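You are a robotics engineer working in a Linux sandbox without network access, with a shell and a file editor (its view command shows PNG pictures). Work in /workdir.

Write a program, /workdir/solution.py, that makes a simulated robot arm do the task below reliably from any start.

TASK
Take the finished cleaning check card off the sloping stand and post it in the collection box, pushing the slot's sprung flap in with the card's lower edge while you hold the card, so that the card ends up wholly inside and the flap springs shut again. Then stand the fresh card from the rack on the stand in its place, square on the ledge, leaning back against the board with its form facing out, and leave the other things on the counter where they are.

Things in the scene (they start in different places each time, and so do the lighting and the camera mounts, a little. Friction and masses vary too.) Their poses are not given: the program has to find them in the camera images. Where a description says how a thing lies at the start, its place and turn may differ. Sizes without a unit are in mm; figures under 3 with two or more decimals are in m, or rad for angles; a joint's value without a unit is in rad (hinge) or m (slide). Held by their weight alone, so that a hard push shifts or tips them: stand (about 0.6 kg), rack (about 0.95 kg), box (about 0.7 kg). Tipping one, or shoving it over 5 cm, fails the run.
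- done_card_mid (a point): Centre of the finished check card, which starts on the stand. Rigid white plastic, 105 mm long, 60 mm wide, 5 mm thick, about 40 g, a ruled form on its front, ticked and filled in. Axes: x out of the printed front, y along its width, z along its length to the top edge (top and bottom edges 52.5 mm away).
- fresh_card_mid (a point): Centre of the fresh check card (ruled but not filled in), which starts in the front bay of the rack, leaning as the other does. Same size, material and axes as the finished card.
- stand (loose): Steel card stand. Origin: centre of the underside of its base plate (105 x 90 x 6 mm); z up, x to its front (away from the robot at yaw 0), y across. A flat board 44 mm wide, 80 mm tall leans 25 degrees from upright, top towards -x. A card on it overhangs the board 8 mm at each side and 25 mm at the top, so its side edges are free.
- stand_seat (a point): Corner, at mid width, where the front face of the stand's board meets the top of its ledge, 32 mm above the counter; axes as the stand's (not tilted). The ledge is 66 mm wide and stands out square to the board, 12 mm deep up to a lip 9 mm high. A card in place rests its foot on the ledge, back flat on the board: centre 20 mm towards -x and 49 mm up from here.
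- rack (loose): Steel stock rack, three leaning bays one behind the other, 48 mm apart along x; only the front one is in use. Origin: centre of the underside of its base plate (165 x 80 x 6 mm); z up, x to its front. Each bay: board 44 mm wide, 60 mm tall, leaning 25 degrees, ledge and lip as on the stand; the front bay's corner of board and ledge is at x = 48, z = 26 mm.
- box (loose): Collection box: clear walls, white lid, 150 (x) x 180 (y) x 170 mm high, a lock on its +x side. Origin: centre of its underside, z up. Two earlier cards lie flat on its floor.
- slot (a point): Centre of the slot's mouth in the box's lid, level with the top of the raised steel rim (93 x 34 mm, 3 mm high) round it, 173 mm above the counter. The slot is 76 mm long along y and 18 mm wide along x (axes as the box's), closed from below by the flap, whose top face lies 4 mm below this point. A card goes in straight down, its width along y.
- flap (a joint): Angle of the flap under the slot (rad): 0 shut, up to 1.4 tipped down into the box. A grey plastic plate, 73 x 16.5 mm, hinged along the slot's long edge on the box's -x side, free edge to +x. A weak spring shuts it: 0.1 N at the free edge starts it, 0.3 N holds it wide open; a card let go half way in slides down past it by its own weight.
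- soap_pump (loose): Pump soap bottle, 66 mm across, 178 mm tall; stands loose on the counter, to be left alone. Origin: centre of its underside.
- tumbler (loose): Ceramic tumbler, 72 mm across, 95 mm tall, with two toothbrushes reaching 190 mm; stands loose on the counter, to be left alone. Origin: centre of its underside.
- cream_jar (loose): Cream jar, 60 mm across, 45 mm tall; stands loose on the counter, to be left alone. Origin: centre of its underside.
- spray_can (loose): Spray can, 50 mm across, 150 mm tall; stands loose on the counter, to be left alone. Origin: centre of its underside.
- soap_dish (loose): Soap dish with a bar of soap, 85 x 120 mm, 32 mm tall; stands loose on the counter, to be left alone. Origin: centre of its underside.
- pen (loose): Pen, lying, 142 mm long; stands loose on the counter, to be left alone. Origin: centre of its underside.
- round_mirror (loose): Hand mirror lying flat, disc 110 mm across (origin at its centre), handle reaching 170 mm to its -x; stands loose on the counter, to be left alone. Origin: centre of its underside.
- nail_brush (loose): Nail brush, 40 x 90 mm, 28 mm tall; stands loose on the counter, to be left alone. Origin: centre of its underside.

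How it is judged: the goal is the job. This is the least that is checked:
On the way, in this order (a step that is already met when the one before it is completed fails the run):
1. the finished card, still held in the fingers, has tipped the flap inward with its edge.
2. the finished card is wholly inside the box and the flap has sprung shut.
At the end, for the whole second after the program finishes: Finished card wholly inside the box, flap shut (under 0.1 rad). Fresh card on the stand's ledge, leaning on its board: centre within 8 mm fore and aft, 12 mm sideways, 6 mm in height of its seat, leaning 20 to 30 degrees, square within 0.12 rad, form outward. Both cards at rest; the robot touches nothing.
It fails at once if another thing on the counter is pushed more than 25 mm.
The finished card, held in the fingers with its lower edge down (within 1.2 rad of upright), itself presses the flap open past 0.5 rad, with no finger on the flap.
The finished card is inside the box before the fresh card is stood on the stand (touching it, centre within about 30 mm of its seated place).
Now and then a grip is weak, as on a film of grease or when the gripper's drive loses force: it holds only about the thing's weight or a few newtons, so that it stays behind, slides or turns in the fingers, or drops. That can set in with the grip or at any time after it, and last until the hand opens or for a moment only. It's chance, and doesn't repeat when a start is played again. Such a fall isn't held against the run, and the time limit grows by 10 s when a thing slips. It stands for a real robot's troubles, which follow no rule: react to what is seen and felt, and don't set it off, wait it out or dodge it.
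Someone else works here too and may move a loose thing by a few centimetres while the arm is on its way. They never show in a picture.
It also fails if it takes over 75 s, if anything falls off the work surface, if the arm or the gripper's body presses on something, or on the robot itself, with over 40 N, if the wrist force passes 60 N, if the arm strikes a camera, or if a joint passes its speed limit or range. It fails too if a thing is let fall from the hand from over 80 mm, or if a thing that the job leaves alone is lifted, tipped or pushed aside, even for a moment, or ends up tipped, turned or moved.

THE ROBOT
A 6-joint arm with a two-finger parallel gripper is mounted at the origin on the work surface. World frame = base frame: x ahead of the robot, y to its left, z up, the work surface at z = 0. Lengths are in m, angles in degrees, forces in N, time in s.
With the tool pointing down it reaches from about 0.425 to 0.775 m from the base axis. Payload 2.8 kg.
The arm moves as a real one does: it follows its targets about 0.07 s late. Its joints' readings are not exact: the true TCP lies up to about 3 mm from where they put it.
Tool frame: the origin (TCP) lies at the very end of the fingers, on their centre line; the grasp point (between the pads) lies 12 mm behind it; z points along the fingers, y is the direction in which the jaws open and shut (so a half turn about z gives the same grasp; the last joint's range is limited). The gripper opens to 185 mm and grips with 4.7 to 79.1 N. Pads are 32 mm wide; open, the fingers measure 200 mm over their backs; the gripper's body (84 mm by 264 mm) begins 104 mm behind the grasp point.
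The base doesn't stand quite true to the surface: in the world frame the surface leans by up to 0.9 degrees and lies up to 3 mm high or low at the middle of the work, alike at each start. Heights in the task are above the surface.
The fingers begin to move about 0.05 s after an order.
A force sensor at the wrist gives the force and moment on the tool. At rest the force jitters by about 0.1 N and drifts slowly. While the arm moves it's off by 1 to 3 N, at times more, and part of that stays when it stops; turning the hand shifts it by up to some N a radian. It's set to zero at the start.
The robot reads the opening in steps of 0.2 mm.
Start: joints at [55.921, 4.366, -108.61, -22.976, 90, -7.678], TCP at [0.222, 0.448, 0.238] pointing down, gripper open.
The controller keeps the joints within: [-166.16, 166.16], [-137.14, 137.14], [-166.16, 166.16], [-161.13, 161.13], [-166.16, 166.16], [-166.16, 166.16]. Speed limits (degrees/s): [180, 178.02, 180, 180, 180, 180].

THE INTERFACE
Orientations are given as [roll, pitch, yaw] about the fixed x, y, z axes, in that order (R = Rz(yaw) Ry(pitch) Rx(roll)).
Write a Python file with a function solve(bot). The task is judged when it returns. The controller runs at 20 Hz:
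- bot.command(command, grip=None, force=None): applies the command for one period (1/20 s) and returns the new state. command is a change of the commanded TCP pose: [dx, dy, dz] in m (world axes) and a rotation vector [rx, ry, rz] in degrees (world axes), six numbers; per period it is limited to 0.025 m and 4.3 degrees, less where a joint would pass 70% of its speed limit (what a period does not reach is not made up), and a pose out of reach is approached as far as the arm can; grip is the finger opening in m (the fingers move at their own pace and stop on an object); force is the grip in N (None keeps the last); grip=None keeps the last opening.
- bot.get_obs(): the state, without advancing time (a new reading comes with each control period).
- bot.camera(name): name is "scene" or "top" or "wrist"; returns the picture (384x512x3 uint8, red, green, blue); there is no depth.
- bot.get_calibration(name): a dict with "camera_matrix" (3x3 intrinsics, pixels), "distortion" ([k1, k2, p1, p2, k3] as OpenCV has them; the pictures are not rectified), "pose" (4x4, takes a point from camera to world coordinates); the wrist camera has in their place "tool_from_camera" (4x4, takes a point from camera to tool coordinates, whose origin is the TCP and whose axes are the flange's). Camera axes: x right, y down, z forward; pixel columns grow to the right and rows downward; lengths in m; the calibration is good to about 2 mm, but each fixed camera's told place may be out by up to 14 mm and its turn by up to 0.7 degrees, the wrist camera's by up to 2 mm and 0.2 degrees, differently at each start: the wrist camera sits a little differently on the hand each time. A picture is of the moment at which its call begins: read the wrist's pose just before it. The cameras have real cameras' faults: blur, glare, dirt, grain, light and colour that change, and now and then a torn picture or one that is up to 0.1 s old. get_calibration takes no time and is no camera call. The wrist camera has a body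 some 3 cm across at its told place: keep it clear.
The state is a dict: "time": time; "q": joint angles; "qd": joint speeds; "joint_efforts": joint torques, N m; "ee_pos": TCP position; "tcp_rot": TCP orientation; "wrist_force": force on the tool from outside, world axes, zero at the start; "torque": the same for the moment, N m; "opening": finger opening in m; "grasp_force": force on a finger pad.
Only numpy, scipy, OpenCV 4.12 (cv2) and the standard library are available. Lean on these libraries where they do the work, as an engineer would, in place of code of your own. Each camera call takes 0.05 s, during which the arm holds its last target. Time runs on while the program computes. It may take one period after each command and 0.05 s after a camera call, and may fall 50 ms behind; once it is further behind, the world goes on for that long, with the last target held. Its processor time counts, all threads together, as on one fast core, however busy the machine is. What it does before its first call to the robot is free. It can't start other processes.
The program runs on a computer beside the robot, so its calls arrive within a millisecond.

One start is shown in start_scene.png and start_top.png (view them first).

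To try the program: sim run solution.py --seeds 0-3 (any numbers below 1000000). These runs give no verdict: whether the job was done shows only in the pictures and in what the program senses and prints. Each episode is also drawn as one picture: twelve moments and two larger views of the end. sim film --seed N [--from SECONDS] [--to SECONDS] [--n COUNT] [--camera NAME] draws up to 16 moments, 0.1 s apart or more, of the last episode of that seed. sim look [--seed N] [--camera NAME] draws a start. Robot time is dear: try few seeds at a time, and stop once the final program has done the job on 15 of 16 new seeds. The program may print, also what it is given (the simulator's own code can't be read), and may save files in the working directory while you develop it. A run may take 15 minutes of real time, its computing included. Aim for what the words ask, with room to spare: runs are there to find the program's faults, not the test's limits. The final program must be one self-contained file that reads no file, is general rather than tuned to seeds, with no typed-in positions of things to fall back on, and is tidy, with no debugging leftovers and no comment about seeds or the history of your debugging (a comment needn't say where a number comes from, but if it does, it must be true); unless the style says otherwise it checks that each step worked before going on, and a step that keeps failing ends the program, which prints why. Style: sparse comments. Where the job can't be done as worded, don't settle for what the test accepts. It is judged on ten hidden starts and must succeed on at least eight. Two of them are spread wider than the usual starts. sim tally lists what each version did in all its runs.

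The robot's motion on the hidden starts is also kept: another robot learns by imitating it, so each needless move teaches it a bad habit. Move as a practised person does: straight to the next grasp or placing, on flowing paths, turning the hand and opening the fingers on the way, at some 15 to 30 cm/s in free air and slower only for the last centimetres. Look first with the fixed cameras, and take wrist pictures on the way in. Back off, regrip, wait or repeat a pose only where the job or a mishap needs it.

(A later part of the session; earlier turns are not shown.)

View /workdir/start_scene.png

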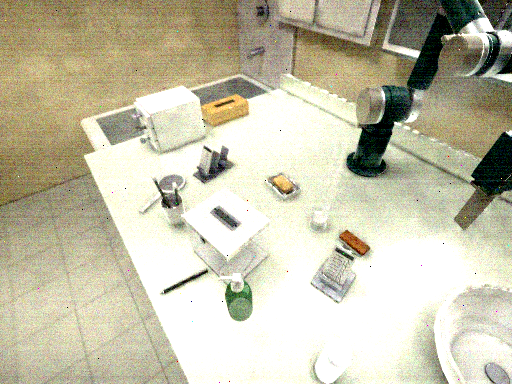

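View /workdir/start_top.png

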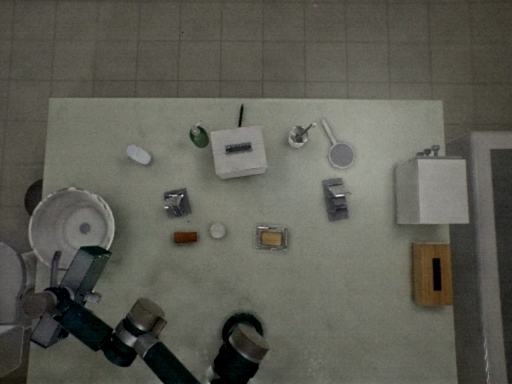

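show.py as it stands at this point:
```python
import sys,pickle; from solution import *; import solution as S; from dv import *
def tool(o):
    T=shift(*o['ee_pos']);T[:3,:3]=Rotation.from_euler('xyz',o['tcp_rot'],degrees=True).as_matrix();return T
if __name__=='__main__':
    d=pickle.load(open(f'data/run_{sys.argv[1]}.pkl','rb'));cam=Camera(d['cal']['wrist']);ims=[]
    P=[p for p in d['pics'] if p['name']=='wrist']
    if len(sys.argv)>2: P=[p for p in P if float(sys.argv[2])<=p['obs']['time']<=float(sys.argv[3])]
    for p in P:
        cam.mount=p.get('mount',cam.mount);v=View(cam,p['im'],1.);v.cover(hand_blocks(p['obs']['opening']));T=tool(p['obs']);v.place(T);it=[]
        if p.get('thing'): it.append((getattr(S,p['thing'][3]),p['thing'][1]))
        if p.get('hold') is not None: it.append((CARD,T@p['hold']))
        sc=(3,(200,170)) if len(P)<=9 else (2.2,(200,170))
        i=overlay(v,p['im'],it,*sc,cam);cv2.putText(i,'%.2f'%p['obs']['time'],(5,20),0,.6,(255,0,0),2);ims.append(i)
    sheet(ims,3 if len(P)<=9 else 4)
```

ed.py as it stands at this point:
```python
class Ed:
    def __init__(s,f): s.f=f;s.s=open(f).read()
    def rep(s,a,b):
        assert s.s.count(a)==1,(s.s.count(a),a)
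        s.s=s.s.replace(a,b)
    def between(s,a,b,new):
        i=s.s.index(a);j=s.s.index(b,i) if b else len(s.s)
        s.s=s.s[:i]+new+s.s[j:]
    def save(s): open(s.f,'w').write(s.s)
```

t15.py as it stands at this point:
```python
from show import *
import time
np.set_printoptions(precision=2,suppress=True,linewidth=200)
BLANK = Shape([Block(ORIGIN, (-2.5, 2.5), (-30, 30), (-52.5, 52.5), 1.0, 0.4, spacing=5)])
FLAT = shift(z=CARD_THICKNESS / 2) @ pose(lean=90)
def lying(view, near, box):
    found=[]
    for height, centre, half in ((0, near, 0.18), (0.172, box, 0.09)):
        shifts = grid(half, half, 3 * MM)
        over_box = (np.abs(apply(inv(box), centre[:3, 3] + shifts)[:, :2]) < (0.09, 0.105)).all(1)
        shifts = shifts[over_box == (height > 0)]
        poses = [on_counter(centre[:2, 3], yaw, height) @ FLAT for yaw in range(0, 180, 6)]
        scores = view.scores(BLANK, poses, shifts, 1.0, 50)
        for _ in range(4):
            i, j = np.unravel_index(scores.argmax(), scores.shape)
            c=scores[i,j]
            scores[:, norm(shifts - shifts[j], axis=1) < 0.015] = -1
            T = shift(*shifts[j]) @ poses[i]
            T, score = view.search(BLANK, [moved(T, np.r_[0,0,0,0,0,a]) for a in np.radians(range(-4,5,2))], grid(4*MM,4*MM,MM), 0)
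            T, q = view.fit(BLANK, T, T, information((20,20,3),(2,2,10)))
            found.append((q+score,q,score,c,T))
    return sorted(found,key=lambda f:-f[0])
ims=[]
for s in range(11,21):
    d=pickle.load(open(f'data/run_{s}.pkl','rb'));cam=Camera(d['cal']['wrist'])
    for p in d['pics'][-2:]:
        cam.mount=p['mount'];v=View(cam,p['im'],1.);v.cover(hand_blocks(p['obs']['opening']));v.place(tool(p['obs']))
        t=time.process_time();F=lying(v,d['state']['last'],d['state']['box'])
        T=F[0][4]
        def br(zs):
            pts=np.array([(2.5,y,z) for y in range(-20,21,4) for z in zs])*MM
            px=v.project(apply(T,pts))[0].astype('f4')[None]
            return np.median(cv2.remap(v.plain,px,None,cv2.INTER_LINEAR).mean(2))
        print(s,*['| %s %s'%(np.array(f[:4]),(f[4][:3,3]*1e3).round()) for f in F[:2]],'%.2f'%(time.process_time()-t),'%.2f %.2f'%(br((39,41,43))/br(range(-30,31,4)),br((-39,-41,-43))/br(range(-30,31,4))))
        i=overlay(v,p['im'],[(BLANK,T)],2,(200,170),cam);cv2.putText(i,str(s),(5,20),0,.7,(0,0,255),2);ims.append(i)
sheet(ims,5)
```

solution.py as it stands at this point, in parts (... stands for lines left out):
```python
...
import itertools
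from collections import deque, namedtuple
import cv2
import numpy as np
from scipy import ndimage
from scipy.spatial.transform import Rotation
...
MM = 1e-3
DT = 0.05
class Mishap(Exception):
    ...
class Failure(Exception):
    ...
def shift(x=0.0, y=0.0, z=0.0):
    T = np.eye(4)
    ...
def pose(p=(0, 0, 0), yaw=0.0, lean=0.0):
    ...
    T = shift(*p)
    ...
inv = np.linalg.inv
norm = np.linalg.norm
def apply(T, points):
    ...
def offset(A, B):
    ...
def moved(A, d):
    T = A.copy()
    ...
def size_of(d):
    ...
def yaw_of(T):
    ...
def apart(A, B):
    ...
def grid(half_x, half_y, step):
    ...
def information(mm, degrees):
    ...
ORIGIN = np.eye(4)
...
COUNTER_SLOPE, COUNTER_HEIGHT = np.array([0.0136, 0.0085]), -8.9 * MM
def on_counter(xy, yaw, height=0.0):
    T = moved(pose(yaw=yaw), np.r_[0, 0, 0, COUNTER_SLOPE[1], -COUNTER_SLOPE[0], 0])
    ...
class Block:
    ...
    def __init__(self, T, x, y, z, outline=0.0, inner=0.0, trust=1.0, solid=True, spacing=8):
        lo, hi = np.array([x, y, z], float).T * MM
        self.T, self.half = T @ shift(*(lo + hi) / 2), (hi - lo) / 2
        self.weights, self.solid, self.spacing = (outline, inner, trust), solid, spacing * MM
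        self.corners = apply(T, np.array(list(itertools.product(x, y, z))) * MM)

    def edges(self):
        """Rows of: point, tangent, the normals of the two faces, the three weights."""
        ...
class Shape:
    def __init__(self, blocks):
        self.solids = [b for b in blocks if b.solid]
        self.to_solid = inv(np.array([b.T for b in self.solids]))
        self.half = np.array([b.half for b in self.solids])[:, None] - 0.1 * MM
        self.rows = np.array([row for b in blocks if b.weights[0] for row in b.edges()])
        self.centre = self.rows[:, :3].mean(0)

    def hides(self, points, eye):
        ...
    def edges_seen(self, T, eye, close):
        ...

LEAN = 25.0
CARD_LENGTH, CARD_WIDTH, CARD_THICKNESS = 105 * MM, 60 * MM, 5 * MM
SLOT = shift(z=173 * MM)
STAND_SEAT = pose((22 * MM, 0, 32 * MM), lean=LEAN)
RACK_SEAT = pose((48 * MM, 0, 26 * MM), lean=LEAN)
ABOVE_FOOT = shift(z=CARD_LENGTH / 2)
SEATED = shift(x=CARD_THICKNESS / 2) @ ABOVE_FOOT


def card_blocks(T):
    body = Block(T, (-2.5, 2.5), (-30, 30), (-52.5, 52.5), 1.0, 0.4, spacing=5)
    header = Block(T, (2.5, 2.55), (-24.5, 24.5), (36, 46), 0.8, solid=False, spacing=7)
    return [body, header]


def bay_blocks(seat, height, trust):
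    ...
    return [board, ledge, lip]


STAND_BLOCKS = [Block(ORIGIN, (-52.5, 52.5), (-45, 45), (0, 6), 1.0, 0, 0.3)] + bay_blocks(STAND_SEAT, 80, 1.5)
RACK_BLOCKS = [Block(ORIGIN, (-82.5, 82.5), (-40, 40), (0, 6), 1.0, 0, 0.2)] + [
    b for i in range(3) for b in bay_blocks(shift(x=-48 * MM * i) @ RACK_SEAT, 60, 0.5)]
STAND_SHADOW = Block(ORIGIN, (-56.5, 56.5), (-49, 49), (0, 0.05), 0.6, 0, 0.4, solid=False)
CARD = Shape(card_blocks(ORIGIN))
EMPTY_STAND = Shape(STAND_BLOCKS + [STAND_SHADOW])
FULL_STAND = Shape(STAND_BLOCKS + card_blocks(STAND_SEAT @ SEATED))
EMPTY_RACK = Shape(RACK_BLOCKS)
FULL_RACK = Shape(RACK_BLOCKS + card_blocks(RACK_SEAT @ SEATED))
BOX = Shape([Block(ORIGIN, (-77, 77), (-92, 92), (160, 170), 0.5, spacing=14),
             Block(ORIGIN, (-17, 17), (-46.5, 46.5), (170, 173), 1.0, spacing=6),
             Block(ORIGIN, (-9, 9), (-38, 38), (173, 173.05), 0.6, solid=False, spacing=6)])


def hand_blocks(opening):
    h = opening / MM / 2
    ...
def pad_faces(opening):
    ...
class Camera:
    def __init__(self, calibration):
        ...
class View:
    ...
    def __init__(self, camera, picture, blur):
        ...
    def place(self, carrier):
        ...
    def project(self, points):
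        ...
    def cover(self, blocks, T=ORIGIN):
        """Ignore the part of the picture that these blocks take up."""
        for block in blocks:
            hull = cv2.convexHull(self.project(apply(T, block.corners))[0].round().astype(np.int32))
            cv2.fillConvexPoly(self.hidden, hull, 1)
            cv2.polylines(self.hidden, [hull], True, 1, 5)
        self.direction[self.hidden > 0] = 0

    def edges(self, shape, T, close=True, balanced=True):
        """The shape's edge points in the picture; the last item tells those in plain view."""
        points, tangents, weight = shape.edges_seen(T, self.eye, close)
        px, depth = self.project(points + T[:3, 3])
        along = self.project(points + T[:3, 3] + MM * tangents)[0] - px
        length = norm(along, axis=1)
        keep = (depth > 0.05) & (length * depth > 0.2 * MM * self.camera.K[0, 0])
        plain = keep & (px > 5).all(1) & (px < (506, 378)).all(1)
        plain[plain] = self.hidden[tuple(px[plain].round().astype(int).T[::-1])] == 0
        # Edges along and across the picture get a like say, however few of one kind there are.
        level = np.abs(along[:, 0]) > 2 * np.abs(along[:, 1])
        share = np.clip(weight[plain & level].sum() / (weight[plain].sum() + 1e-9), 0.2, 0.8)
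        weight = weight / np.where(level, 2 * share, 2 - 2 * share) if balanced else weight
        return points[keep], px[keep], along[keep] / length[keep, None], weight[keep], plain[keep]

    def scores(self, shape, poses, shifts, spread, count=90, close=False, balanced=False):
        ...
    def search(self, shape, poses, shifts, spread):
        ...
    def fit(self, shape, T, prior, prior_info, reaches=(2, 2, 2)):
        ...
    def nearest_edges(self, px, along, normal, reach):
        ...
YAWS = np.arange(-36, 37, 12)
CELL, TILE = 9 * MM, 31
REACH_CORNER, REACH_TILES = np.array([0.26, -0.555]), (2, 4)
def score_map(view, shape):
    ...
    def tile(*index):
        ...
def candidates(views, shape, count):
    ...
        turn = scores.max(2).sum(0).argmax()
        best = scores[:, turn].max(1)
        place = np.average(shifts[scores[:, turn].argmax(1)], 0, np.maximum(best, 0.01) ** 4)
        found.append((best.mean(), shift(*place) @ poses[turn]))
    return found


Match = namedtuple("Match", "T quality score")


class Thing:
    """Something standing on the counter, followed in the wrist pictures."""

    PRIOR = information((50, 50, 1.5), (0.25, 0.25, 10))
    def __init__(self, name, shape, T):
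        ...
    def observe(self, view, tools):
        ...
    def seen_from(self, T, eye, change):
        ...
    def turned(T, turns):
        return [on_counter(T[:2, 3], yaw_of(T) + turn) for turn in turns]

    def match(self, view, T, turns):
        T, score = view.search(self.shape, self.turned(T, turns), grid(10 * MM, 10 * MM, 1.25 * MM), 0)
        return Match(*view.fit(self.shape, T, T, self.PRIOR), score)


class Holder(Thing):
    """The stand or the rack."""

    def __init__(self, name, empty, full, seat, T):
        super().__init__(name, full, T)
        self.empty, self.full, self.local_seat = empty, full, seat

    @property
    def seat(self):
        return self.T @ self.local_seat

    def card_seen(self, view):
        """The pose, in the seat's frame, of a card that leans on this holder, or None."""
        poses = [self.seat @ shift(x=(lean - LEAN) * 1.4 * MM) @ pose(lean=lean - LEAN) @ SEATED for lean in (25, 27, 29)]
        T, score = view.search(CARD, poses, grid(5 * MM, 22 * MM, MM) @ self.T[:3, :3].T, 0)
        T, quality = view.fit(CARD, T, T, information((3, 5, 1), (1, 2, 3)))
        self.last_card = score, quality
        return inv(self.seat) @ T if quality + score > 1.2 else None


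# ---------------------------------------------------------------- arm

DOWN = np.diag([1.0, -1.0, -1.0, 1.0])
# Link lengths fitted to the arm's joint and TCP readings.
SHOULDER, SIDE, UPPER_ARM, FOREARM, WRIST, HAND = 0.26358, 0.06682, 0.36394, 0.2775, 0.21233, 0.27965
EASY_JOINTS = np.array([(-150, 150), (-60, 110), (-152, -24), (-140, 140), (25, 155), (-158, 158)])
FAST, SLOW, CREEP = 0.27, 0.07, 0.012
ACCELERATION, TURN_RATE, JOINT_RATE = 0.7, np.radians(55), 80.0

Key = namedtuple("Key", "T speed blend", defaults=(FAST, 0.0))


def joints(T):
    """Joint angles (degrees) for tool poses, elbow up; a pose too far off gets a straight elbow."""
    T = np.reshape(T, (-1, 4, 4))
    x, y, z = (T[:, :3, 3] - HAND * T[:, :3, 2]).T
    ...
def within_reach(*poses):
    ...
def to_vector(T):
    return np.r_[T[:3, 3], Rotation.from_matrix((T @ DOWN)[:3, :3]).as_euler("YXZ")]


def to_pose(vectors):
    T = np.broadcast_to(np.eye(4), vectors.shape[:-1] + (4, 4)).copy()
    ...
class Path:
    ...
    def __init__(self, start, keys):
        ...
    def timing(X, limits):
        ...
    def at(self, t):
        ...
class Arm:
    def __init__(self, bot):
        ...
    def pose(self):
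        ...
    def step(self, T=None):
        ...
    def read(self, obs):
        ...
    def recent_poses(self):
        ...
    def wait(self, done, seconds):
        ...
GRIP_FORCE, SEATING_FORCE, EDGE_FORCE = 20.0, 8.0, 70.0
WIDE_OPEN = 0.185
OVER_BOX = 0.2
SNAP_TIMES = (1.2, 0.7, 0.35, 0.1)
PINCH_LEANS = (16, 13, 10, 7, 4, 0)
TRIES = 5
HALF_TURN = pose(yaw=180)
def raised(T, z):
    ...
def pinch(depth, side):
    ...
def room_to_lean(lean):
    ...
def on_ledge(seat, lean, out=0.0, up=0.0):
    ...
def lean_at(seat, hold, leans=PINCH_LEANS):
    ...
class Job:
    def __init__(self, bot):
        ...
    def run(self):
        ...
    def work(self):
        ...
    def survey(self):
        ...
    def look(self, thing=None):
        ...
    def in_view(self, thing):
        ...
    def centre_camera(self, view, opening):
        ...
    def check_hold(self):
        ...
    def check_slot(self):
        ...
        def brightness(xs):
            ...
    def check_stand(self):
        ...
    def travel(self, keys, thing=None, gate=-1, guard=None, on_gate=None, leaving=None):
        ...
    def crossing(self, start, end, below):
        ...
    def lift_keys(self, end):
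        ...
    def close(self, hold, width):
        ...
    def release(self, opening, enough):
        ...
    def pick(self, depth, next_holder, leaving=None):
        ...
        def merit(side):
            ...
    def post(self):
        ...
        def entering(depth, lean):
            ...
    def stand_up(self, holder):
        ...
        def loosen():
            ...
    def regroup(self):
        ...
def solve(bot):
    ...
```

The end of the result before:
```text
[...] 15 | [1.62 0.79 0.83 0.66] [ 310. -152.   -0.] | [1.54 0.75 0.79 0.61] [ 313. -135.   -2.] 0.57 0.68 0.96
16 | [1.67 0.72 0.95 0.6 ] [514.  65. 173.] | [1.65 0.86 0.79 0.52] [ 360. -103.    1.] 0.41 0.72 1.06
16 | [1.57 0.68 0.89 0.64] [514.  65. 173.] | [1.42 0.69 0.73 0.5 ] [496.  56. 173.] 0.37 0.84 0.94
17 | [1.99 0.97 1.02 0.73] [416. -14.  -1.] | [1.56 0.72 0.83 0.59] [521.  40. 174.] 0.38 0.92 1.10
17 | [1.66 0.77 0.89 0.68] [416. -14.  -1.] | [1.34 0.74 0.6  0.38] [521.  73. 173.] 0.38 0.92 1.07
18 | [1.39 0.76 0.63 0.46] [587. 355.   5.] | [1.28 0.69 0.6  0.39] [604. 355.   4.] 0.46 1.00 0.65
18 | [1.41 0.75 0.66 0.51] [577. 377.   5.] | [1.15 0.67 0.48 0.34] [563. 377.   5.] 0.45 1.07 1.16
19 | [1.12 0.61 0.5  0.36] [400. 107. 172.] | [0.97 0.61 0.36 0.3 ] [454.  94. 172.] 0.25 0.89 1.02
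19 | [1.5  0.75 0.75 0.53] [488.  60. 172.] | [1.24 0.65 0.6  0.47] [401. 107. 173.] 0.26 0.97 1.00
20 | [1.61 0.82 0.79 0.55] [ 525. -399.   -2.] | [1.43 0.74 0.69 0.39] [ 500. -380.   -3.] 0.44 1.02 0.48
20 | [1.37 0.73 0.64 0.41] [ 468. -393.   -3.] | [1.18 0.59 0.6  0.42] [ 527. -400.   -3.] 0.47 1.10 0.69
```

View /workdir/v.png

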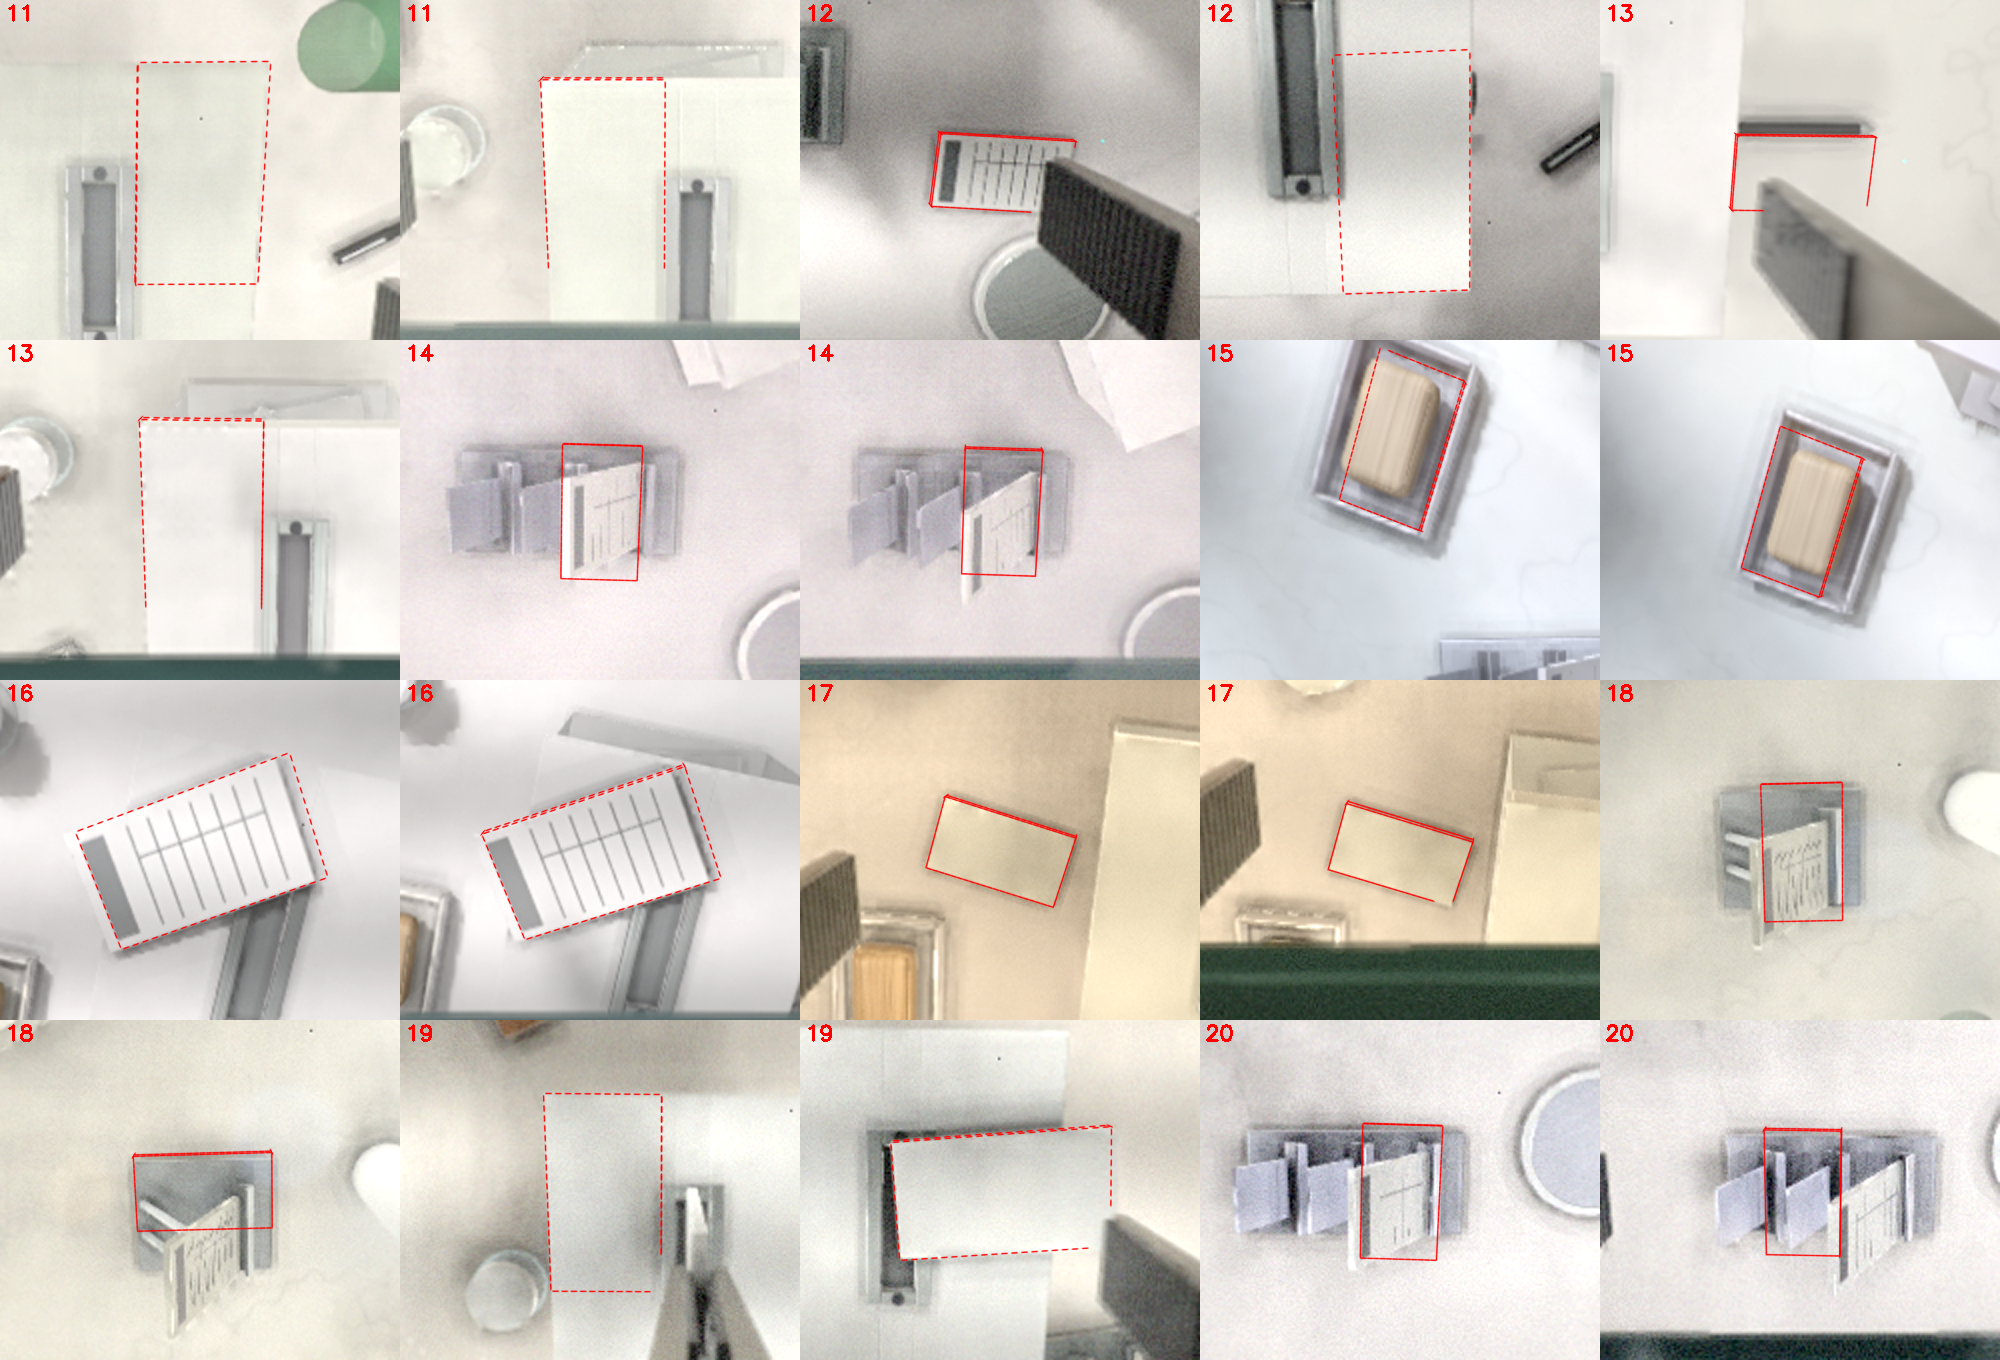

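```bash
cd /workdir && cat > t15.py <<'E'
from show import *
import time
np.set_printoptions(precision=2,suppress=True,linewidth=200)
BLANK = Shape([Block(ORIGIN, (-2.5, 2.5), (-30, 30), (-52.5, 52.5), 1.0, 0.4, spacing=5)])
FLAT = shift(z=CARD_THICKNESS / 2) @ pose(lean=90)
def colours(view,T,pts):
    px=view.project(apply(T,pts*MM))[0].astype('f4')[None]
    return cv2.remap(view.plain,px,None,cv2.INTER_LINEAR)[0]+1, cv2.remap(view.hidden,px,None,cv2.INTER_NEAREST,borderValue=1)[0]==0
def ring(m):
    y,z=30+m,52.5+m
    return np.array([(2.5,s*y,t) for s in(-1,1) for t in np.linspace(-46,46,12)]+[(2.5,t,s*z) for s in(-1,1) for t in np.linspace(-24,24,12)])
def likeness(view,T):
    inner,ok=colours(view,T,ring(-3))
    if ok.mean()<.6: return 0,0,0
    outer=np.min([colours(view,T,ring(m))[0].mean(1) for m in (1,2,3,4.5)],0)
    white=np.median(inner[ok],0)
    even=np.abs(np.log(inner/white)).max(1)<.2
    step=inner.mean(1)/outer>1.04
    face,seen=colours(view,T,np.array([(2.5,y,z) for y in range(-24,25,6) for z in range(-30,31,5)]))
    r=np.log(face/white)[seen]
    plain=(np.ptp(r,axis=1)<.12)&(r.mean(1)<.15)&(r.mean(1)>-.35)
    return even[ok].mean(),step[ok].mean(),plain.mean()
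def lying(view, near, box):
    found=[]
    for height, centre, half in ((0, near, 0.2), (0.172, box, 0.09)):
        shifts = grid(half, half, 3 * MM)
        over_box = (np.abs(apply(inv(box), centre[:3, 3] + shifts)[:, :2]) < (0.09, 0.105)).all(1)
        shifts = shifts[over_box == (height > 0)]
        poses = [on_counter(centre[:2, 3], yaw, height) @ FLAT for yaw in range(0, 180, 6)]
        scores = view.scores(BLANK, poses, shifts, 1.0, 50)
        for _ in range(8):
            i, j = np.unravel_index(scores.argmax(), scores.shape)
            c=scores[i,j]
            scores[:, norm(shifts - shifts[j], axis=1) < 0.012] = -1
            T = shift(*shifts[j]) @ poses[i]
            opts=[]
            for dz in (0,.005,.01):
              U=shift(*(view.eye-T[:3,3])/(view.eye[2]-T[2,3])*dz)@T
              opts.append(view.search(BLANK, [moved(U, np.r_[0,0,0,0,0,a]) for a in np.radians(range(-4,5,2))], grid(6*MM,6*MM,MM), 0))
            T,score=max(opts,key=lambda o:o[1])
            T, q = view.fit(BLANK, T, T, information((20,20,4),(3,3,10)),(4,3,2,2))
            L=likeness(view,T)
            found.append((q*np.prod(L),q,score,*L,T))
    return sorted(found,key=lambda f:-f[0])
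ims=[]
for s in range(11,21):
    d=pickle.load(open(f'data/run_{s}.pkl','rb'));cam=Camera(d['cal']['wrist'])
    for p in d['pics'][-2:]:
        cam.mount=p['mount'];v=View(cam,p['im'],1.);v.cover(hand_blocks(p['obs']['opening']));v.place(tool(p['obs']))
        t=time.process_time();F=lying(v,d['state']['last'],d['state']['box'])
        T=F[0][-1]
        print(s,*['| %s %s'%(np.array(f[:-1]),(f[-1][:3,3]*1e3).round()) for f in F[:2]],'%.2f'%(time.process_time()-t))
        i=overlay(v,p['im'],[(BLANK,T)],2,(200,170),cam);cv2.putText(i,str(s),(5,20),0,.7,(0,0,255),2);ims.append(i)
sheet(ims,5)
E
python3 t15.py
```

View /workdir/v.png

```text
11 | [0.32 0.58 0.51 1.   0.56 1.  ] [494. 127. 179.] | [0.31 0.56 0.47 1.   0.56 1.  ] [485.  91. 178.] 0.48
11 | [0.72 0.84 0.67 1.   0.86 1.  ] [494. 134. 178.] | [0.72 0.84 0.43 1.   0.86 1.  ] [495. 135. 182.] 0.43
12 | [0.48 0.72 0.5  0.96 0.75 0.94] [538. -76. 172.] | [0.44 0.85 0.65 0.67 0.88 0.88] [ 730. -330.   -1.] 0.63
12 | [0.28 0.65 0.67 0.85 0.52 0.96] [563. -56. 178.] | [0.25 0.52 0.5  0.79 0.73 0.85] [537. -73. 183.] 0.55
13 | [0.41 0.64 0.67 1.   0.65 1.  ] [504. 117. 173.] | [0.39 0.61 0.59 1.   0.65 1.  ] [597. 105. 172.] 0.45
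13 | [0.67 0.79 0.59 1.   0.85 1.  ] [507. 123. 183.] | [0.61 0.75 0.35 0.97 0.85 1.  ] [506. 119. 183.] 0.47
14 | [0.43 0.66 0.41 1.   0.66 1.  ] [ 622. -157.  174.] | [0.31 0.7  0.44 1.   0.44 1.  ] [ 636. -154.  174.] 0.62
14 | [0.27 0.49 0.45 0.96 0.58 1.  ] [ 636. -151.  178.] | [0.24 0.46 0.52 1.   0.52 1.  ] [ 626. -152.  179.] 0.48
15 | [0.05 0.87 0.89 0.67 0.5  0.18] [ 311. -152.    2.] | [0.03 0.62 0.68 0.4  0.12 0.85] [ 486. -333.   -2.] 0.63
15 | [0.54 0.68 0.6  1.   0.79 1.  ] [513. -64. 178.] | [0.43 0.54 0.38 0.97 0.82 1.  ] [507. -64. 183.] 0.60
16 | [0.95 0.98 1.02 0.98 1.   1.  ] [509.  62. 171.] | [0.31 0.46 0.32 1.   0.69 1.  ] [594.  -8. 171.] 0.44
16 | [0.5  0.69 0.73 0.98 0.88 0.85] [497.  56. 172.] | [0.41 0.78 0.61 0.97 0.82 0.66] [537.  54. 185.] 0.44
17 | [0.91 0.97 1.02 0.94 1.   1.  ] [416. -14.  -2.] | [0.91 0.97 0.68 0.94 1.   1.  ] [416. -14.  -2.] 0.44
17 | [0.89 0.91 0.89 0.98 1.   1.  ] [416. -15.  -2.] | [0.5  0.68 0.54 1.   0.74 1.  ] [543.  58. 173.] 0.45
18 | [0.16 0.46 0.54 0.83 0.46 0.91] [588. 321.   5.] | [0.16 0.48 0.54 0.79 0.46 0.91] [588. 321.   5.] 0.71
18 | [0.08 0.51 0.41 0.8  0.41 0.47] [739. 370.   4.] | [0.06 0.66 0.53 0.52 0.29 0.64] [585. 357.  15.] 0.84
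19 | [0.36 0.57 0.35 0.93 0.67 1.  ] [490.  85. 171.] | [0.28 0.56 0.45 0.9  0.6  0.91] [429. 123. 183.] 0.58
19 | [0.45 0.76 0.75 0.91 0.74 0.88] [488.  60. 172.] | [0.38 0.63 0.63 0.88 0.69 1.  ] [401. 107. 177.] 0.61
20 | [0.15 0.47 0.51 0.83 0.44 0.88] [ 520. -425.   -2.] | [0.11 0.64 0.66 0.54 0.44 0.7 ] [ 515. -397.    2.] 0.91
20 | [0.12 0.36 0.4  0.88 0.4  0.98] [ 658. -361.    8.] | [0.1  0.69 0.57 0.52 0.31 0.85] [ 525. -419.   -4.] 0.88
```

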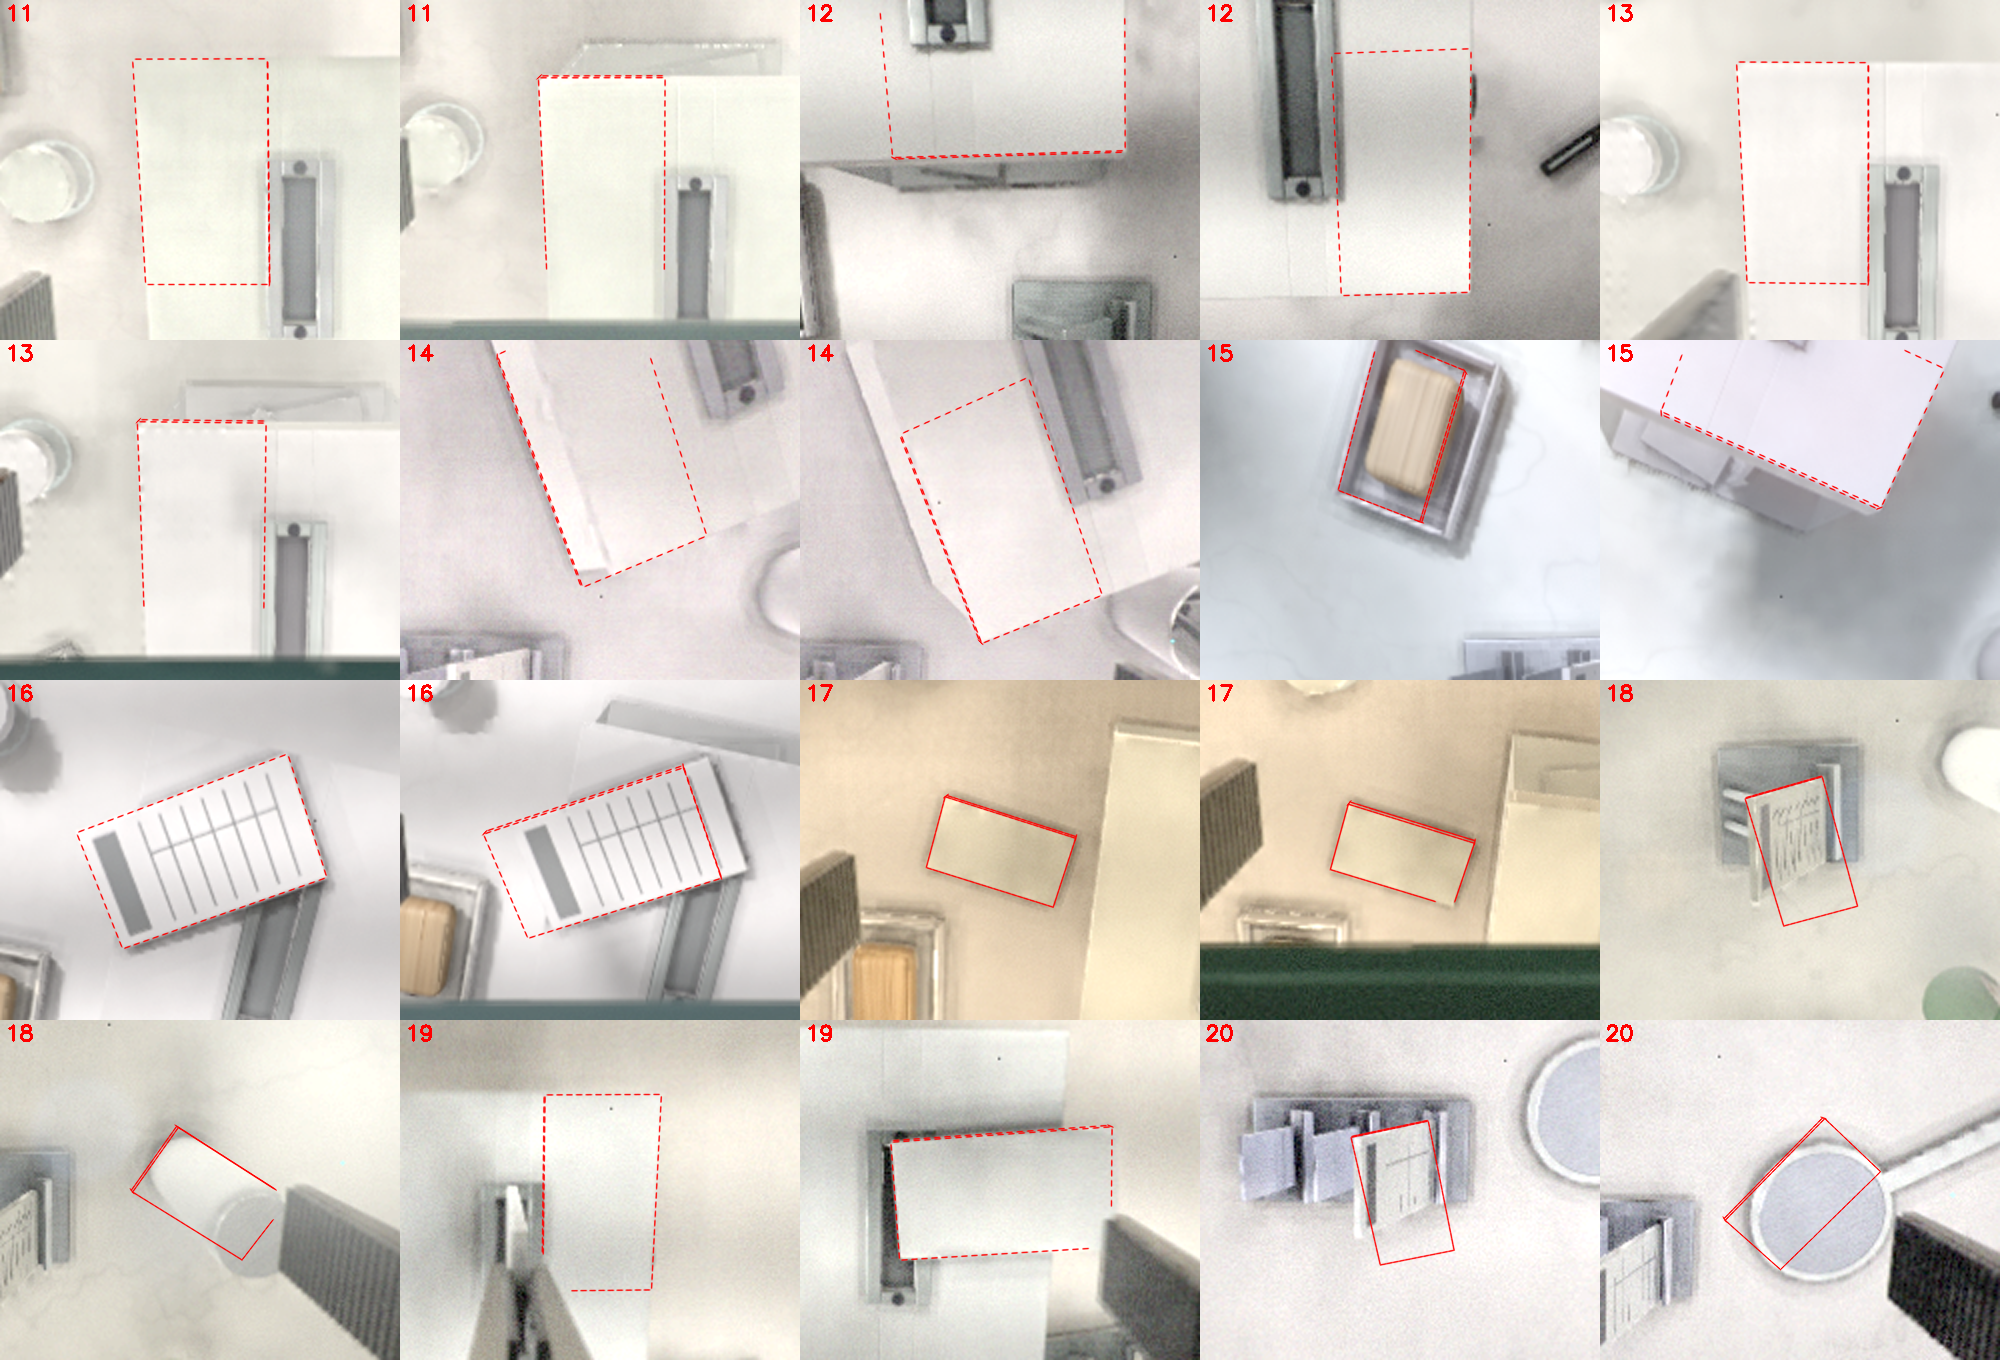

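```bash
cd /workdir && cat > t16.py <<'E'
from show import *
np.set_printoptions(precision=0,suppress=True,linewidth=200)
def edge_grip(tilt, side):
    tool = pose(lean=-90) @ shift(z=-CARD_THICKNESS / 2) @ pose(lean=tilt) @ shift(x=16 * MM) @ pose(yaw=side) @ DOWN
    return inv(tool)
print(inv(edge_grip(30,0))*100)
for s in range(1,21):
    d=pickle.load(open(f'data/run_{s}.pkl','rb'))
    for n,seat in(('stand',STAND_SEAT),('rack',RACK_SEAT)):
        P=[p['thing'][1] for p in d['pics'] if p.get('thing') and p['thing'][0]==n]
        if not P: continue
        T=P[-1]
        print(s,n,T[:2,3]*1e3,'%.0f'%yaw_of(T),[[t for t in (0,10,20,30,40,50) if lean_at(T@seat,edge_grip(t,side),(24,)) is not None] for side in(0,180)],end='   ')
    print()
E
python3 t16.py
```

```text
[[  50.   -0.  -87.    1.]
 [  -0. -100.   -0.   -0.]
 [ -87.   -0.  -50.   -1.]
 [   0.    0.    0.  100.]]
1 stand [ 412. -307.] -4 [[20, 30, 40, 50], [30, 40, 50]]   1 rack [385. 318.] 1 [[20, 30, 40, 50], [50]]   
2 stand [ 399. -203.] -13 [[20, 30, 40, 50], []]   2 rack [419. 393.] -11 [[30, 40, 50], [30, 40, 50]]   
3 stand [ 610. -314.] -10 [[], []]   3 rack [542. 302.] -0 [[50], []]   
4 stand [ 516. -217.] -10 [[40, 50], []]   4 rack [487. 356.] -2 [[40, 50], [50]]   
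5 stand [413. 318.] -14 [[20, 30, 40, 50], [30, 40, 50]]   5 rack [ 427. -218.] -8 [[30, 40, 50], []]   
6 stand [596. 232.] -5 [[50], []]   6 rack [ 566. -400.] 11 [[], []]   
7 stand [ 493. -326.] 9 [[30, 40, 50], [30, 40, 50]]   7 rack [441. 303.] -6 [[30, 40, 50], [40, 50]]   
8 stand [557. 183.] -4 [[40, 50], []]   8 rack [ 496. -404.] -7 [[50], [50]]   
9 stand [575. 354.] 12 [[50], []]   9 rack [ 522. -279.] -11 [[40, 50], []]   
10 stand [ 618. -273.] 10 [[50], [50]]   10 rack [615. 239.] -6 [[50], []]   
11 stand [511. 421.] -11 [[40, 50], [40, 50]]   
12 stand [ 549. -222.] -12 [[40, 50], []]   12 rack [495. 312.] 1 [[40, 50], []]   
13 stand [ 489. -183.] -15 [[30, 40, 50], []]   
14 stand [529. 314.] 6 [[40, 50], []]   14 rack [ 520. -270.] -13 [[40, 50], []]   
15 stand [456. 199.] -6 [[20, 30, 40, 50], []]   15 rack [ 454. -314.] 9 [[30, 40, 50], [30, 40, 50]]   
16 stand [ 494. -204.] 9 [[30, 40, 50], [30, 40, 50]]   16 rack [536. 313.] 5 [[50], []]   
17 stand [464. 321.] 3 [[30, 40, 50], []]   17 rack [ 519. -310.] 3 [[40, 50], [40, 50]]   
18 stand [577. 362.] 1 [[50], []]   
19 stand [528. 421.] 0 [[50], [50]]   
20 stand [462. 167.] 14 [[30, 40, 50], []]   20 rack [ 492. -387.] -7 [[50], [50]]
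```

```bash
cd /workdir && cp solution.py old_B.py && cat > e1.py <<'E'
from ed import Ed
e=Ed('solution.py')
e.rep('''        self.corners = apply(T, np.array(list(itertools.product(x, y, z))) * MM)

    def edges(self):''','''        self.corners = apply(T, np.array(list(itertools.product(x, y, z))) * MM)
        self.rows = self.edges() if outline else []

    def edges(self):''')
e.rep("[row for b in blocks if b.weights[0] for row in b.edges()]","[row for b in blocks for row in b.rows]")
e.rep('''SEATED = shift(x=CARD_THICKNESS / 2) @ ABOVE_FOOT
''','''SEATED = shift(x=CARD_THICKNESS / 2) @ ABOVE_FOOT
LYING = shift(z=CARD_THICKNESS / 2) @ pose(lean=90)
''')
e.between("CARD = Shape(card_blocks(ORIGIN))","BOX = Shape","""CARD = Shape(card_blocks(ORIGIN))
BLANK_CARD = Shape(card_blocks(ORIGIN)[:1])
FULL_STAND = Shape(STAND_BLOCKS + card_blocks(STAND_SEAT @ SEATED))
FULL_RACK = Shape(RACK_BLOCKS + card_blocks(RACK_SEAT @ SEATED))
""")
e.rep('''    def edges(self, shape, T, close=True, balanced=True):''','''    def sample(self, T, points):
        """The colours at points (mm) in a frame, and which of them are in plain view."""
        px = self.project(apply(T, np.array(points) * MM))[0].astype(np.float32)[None]
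        hidden = cv2.remap(self.hidden, px, None, cv2.INTER_NEAREST, borderValue=1)[0]
        return cv2.remap(self.plain, px, None, cv2.INTER_LINEAR)[0] + 1, hidden == 0

    def brightness(self, T, xs, ys, zs):
        return np.median(self.sample(T, list(itertools.product(xs, ys, zs)))[0].mean(1))

    def edges(self, shape, T, close=True, balanced=True):''')
e.rep('''Match = namedtuple(''','''def card_outline(margin):
    return ([(2.5, s * (30 + margin), z) for s in (-1, 1) for z in np.linspace(-46, 46, 12)]
            + [(2.5, y, s * (52.5 + margin)) for s in (-1, 1) for y in np.linspace(-24, 24, 12)])


def card_likeness(view, T):
    """From 0 to 1: an even margin, darker surroundings and a face of the margin's colour."""
    margin, seen = view.sample(T, card_outline(-3))
    on_edge = view.sample(T, card_outline(0))[1]
    if seen.mean() < 0.6:
        return 0.0
    white = np.median(margin[seen], 0)
    even = np.abs(np.log(margin / white)).max(1) < 0.2
    around = np.min([view.sample(T, card_outline(m))[0].mean(1) for m in (1, 2, 3, 4.5)], 0)
    stands_out = np.where(on_edge, margin.mean(1) > 1.04 * around, 0.4)
    face, seen_face = view.sample(T, list(itertools.product([2.5], range(-24, 25, 6), range(-30, 31, 5))))
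    tint = np.log(face / white)
    plain = (np.ptp(tint, axis=1) < 0.12) & (np.abs(tint.mean(1) + 0.1) < 0.25) | ~seen_face
    return even[seen].mean() * stands_out.mean() * plain.mean()


def header_shade(view, T):
    """The brightness of the form's dark header against the rest of the card."""
    ys = range(-20, 21, 4)
    return view.brightness(T, [2.5], ys, (39, 41, 43)) / view.brightness(T, [2.5], ys, range(-30, 31, 3))


def lying_card(view, near, box):
    """The likeliest (merit, pose) of a card lying on the counter or on the lid, with x up."""
    for u, v in view.edges(BOX, box)[1]:
        cv2.circle(view.hidden, (round(u), round(v)), 0, 1)
    found = []
    for height, centre, half in ((0, near, 0.24), (SLOT[2, 3], box, 0.09)):
        shifts = grid(half, half, 3 * MM)
        over_box = (np.abs(apply(inv(box), centre[:3, 3] + shifts)[:, :2]) < (0.09, 0.105)).all(1)
        shifts = shifts[over_box == (height > 0)]
        poses = [on_counter(centre[:2, 3], yaw, height) @ LYING for yaw in range(0, 180, 6)]
        scores = view.scores(BLANK_CARD, poses, shifts, 1.0, 50)
        for _ in range(10):
            i, j = np.unravel_index(scores.argmax(), scores.shape)
            scores[:, norm(shifts - shifts[j], axis=1) < 0.01] = -1
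            turned = [shift(*shifts[j]) @ poses[i] @ pose(lean=-90) @ pose(yaw=a, lean=90) for a in range(-4, 5, 2)]
            T, _ = view.search(BLANK_CARD, turned, grid(5 * MM, 5 * MM, MM), 0)
            T, quality = view.fit(BLANK_CARD, T, T, information((20, 20, 4), (3, 3, 10)), (4, 3, 2, 2))
            found.append((quality * card_likeness(view, T), T))
    return max(found, key=lambda f: f[0])


Match = namedtuple(''')
e.between("class Holder(Thing):","# ---------------------------------------------------------------- arm",'''class Holder(Thing):
    """The stand or the rack. card is the pose, in the seat's frame, of the card that leans on it."""

    def __init__(self, name, blocks, shadow, seat, T):
        super().__init__(name, None, T)
        self.blocks, self.shadow, self.local_seat = blocks, shadow, seat
        self.load(SEATED)

    @property
    def seat(self):
        return self.T @ self.local_seat

    def load(self, card):
        self.card = card
        self.shape = Shape(self.blocks + (self.shadow if card is None else card_blocks(self.local_seat @ card)))

    def find_card(self, view, shape):
        poses = [self.seat @ shift(x=more * 1.4 * MM) @ pose(lean=more) @ SEATED for more in (0, 2, 4)]
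        T, score = view.search(shape, poses, grid(5 * MM, 22 * MM, MM) @ self.T[:3, :3].T, 0)
        T, quality = view.fit(shape, T, T, information((3, 5, 1), (1, 2, 3)))
        self.last_card = score, quality
        if quality + score > 1.2:
            self.load(inv(self.seat) @ T)
        return quality + score > 1.2

    def sits_right(self):
        return (np.abs(offset(SEATED, self.card)) < (7 * MM, 11 * MM, 6 * MM, 0.1, 0.085, 0.11)).all()


''')
e.rep('''    return np.r_[T[:3, 3], Rotation.from_matrix((T @ DOWN)[:3, :3]).as_euler("YXZ")]
''','''    """Place, tilts and spin; the spin is counted from the arm's bearing, so it never wraps within reach."""
    pitch, roll, spin = Rotation.from_matrix((T @ DOWN)[:3, :3]).as_euler("YXZ")
    return np.r_[T[:3, 3], pitch, roll, np.unwrap([np.arctan2(T[1, 3], T[0, 3]), spin])[1]]
''')
e.save()
E
python3 e1.py && cat > t15.py <<'E'
from show import *
import time
np.set_printoptions(precision=2,suppress=True,linewidth=200)
def hide(view,shape,T):
    pts,tan,_=shape.edges_seen(T,view.eye,False)
    for a,b in zip(*(view.project(pts+T[:3,3]+s*7*MM*tan)[0].round().astype(int) for s in(-1,1))): cv2.line(view.hidden,tuple(a),tuple(b),1,5)
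    view.direction[view.hidden>0]=0
ims=[]
for s in range(11,21):
    d=pickle.load(open(f'data/run_{s}.pkl','rb'));cam=Camera(d['cal']['wrist'])
    for p in d['pics'][-2:]:
        cam.mount=p['mount'];v=View(cam,p['im'],1.);v.cover(hand_blocks(p['obs']['opening']));v.place(tool(p['obs']))
        b=Thing('b',BOX,d['state']['box']);b.observe(v,[tool(p['obs'])]*3);hide(v,BOX,b.T)
        t=time.process_time();m,T=lying_card(v,d['state']['last'],b.T)
        print(s,'%.2f'%m,(T[:3,3]*1e3).round(),'%.2f %.2f'%(header_shade(v,T),header_shade(v,T@DOWN)),'box q %.2f moved %.0f'%(b.quality,apart(b.T,d['state']['box'])*1e3),'%.2f'%(time.process_time()-t))
        i=overlay(v,p['im'],[(BLANK_CARD,T)],2,(200,170),cam);cv2.putText(i,str(s),(5,20),0,.7,(0,0,255),2);ims.append(i)
sheet(ims,5)
E
python3 t15.py
```

```text
11 0.14 [585. 102. 174.] 1.08 1.00 box q 0.60 moved 3 0.60
11 0.12 [518. 144. 175.] 0.97 0.81 box q 0.74 moved 5 0.52
12 0.34 [ 712. -326.   -2.] 0.21 0.41 box q 0.28 moved 0 0.63
12 0.11 [ 525. -228.   -0.] 1.68 0.96 box q 0.56 moved 0 0.58
13 0.23 [704. -20.   2.] 0.81 1.56 box q 0.63 moved 1 0.75
13 0.18 [574. 131. 175.] 1.06 0.90 box q 0.70 moved 3 0.55
14 0.21 [ 621. -152.  175.] 1.11 0.77 box q 0.25 moved 0 0.60
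14 0.21 [639. -94. 175.] 1.10 0.48 box q 0.69 moved 1 0.55
15 0.05 [ 349. -160.   -2.] 1.05 1.61 box q 0.00 moved 0 0.83
15 0.13 [ 491. -357.   -3.] 1.32 1.00 box q 0.40 moved 0 0.66
16 0.44 [525.  70. 173.] 0.91 0.91 box q 0.59 moved 2 0.65
16 0.40 [525.  70. 173.] 1.04 0.84 box q 0.42 moved 3 0.51
17 0.91 [416. -14.  -2.] 0.92 1.10 box q 0.67 moved 3 0.57
17 0.89 [416. -15.  -2.] 0.92 1.07 box q 0.39 moved 0 0.53
18 0.17 [587. 321.   5.] 1.18 1.02 box q 0.00 moved 0 0.69
18 0.08 [586. 355.   5.] 1.14 0.80 box q 0.00 moved 0 0.75
19 0.09 [357.  41. 174.] 1.16 0.89 box q 0.74 moved 12 0.60
19 0.41 [488.  61. 173.] 0.97 0.99 box q 0.49 moved 10 0.64
20 0.16 [ 513. -404.   -2.] 0.98 0.54 box q 0.00 moved 0 0.80
20 0.11 [ 658. -365.   -3.] 0.96 1.00 box q 0.00 moved 0 0.74
```

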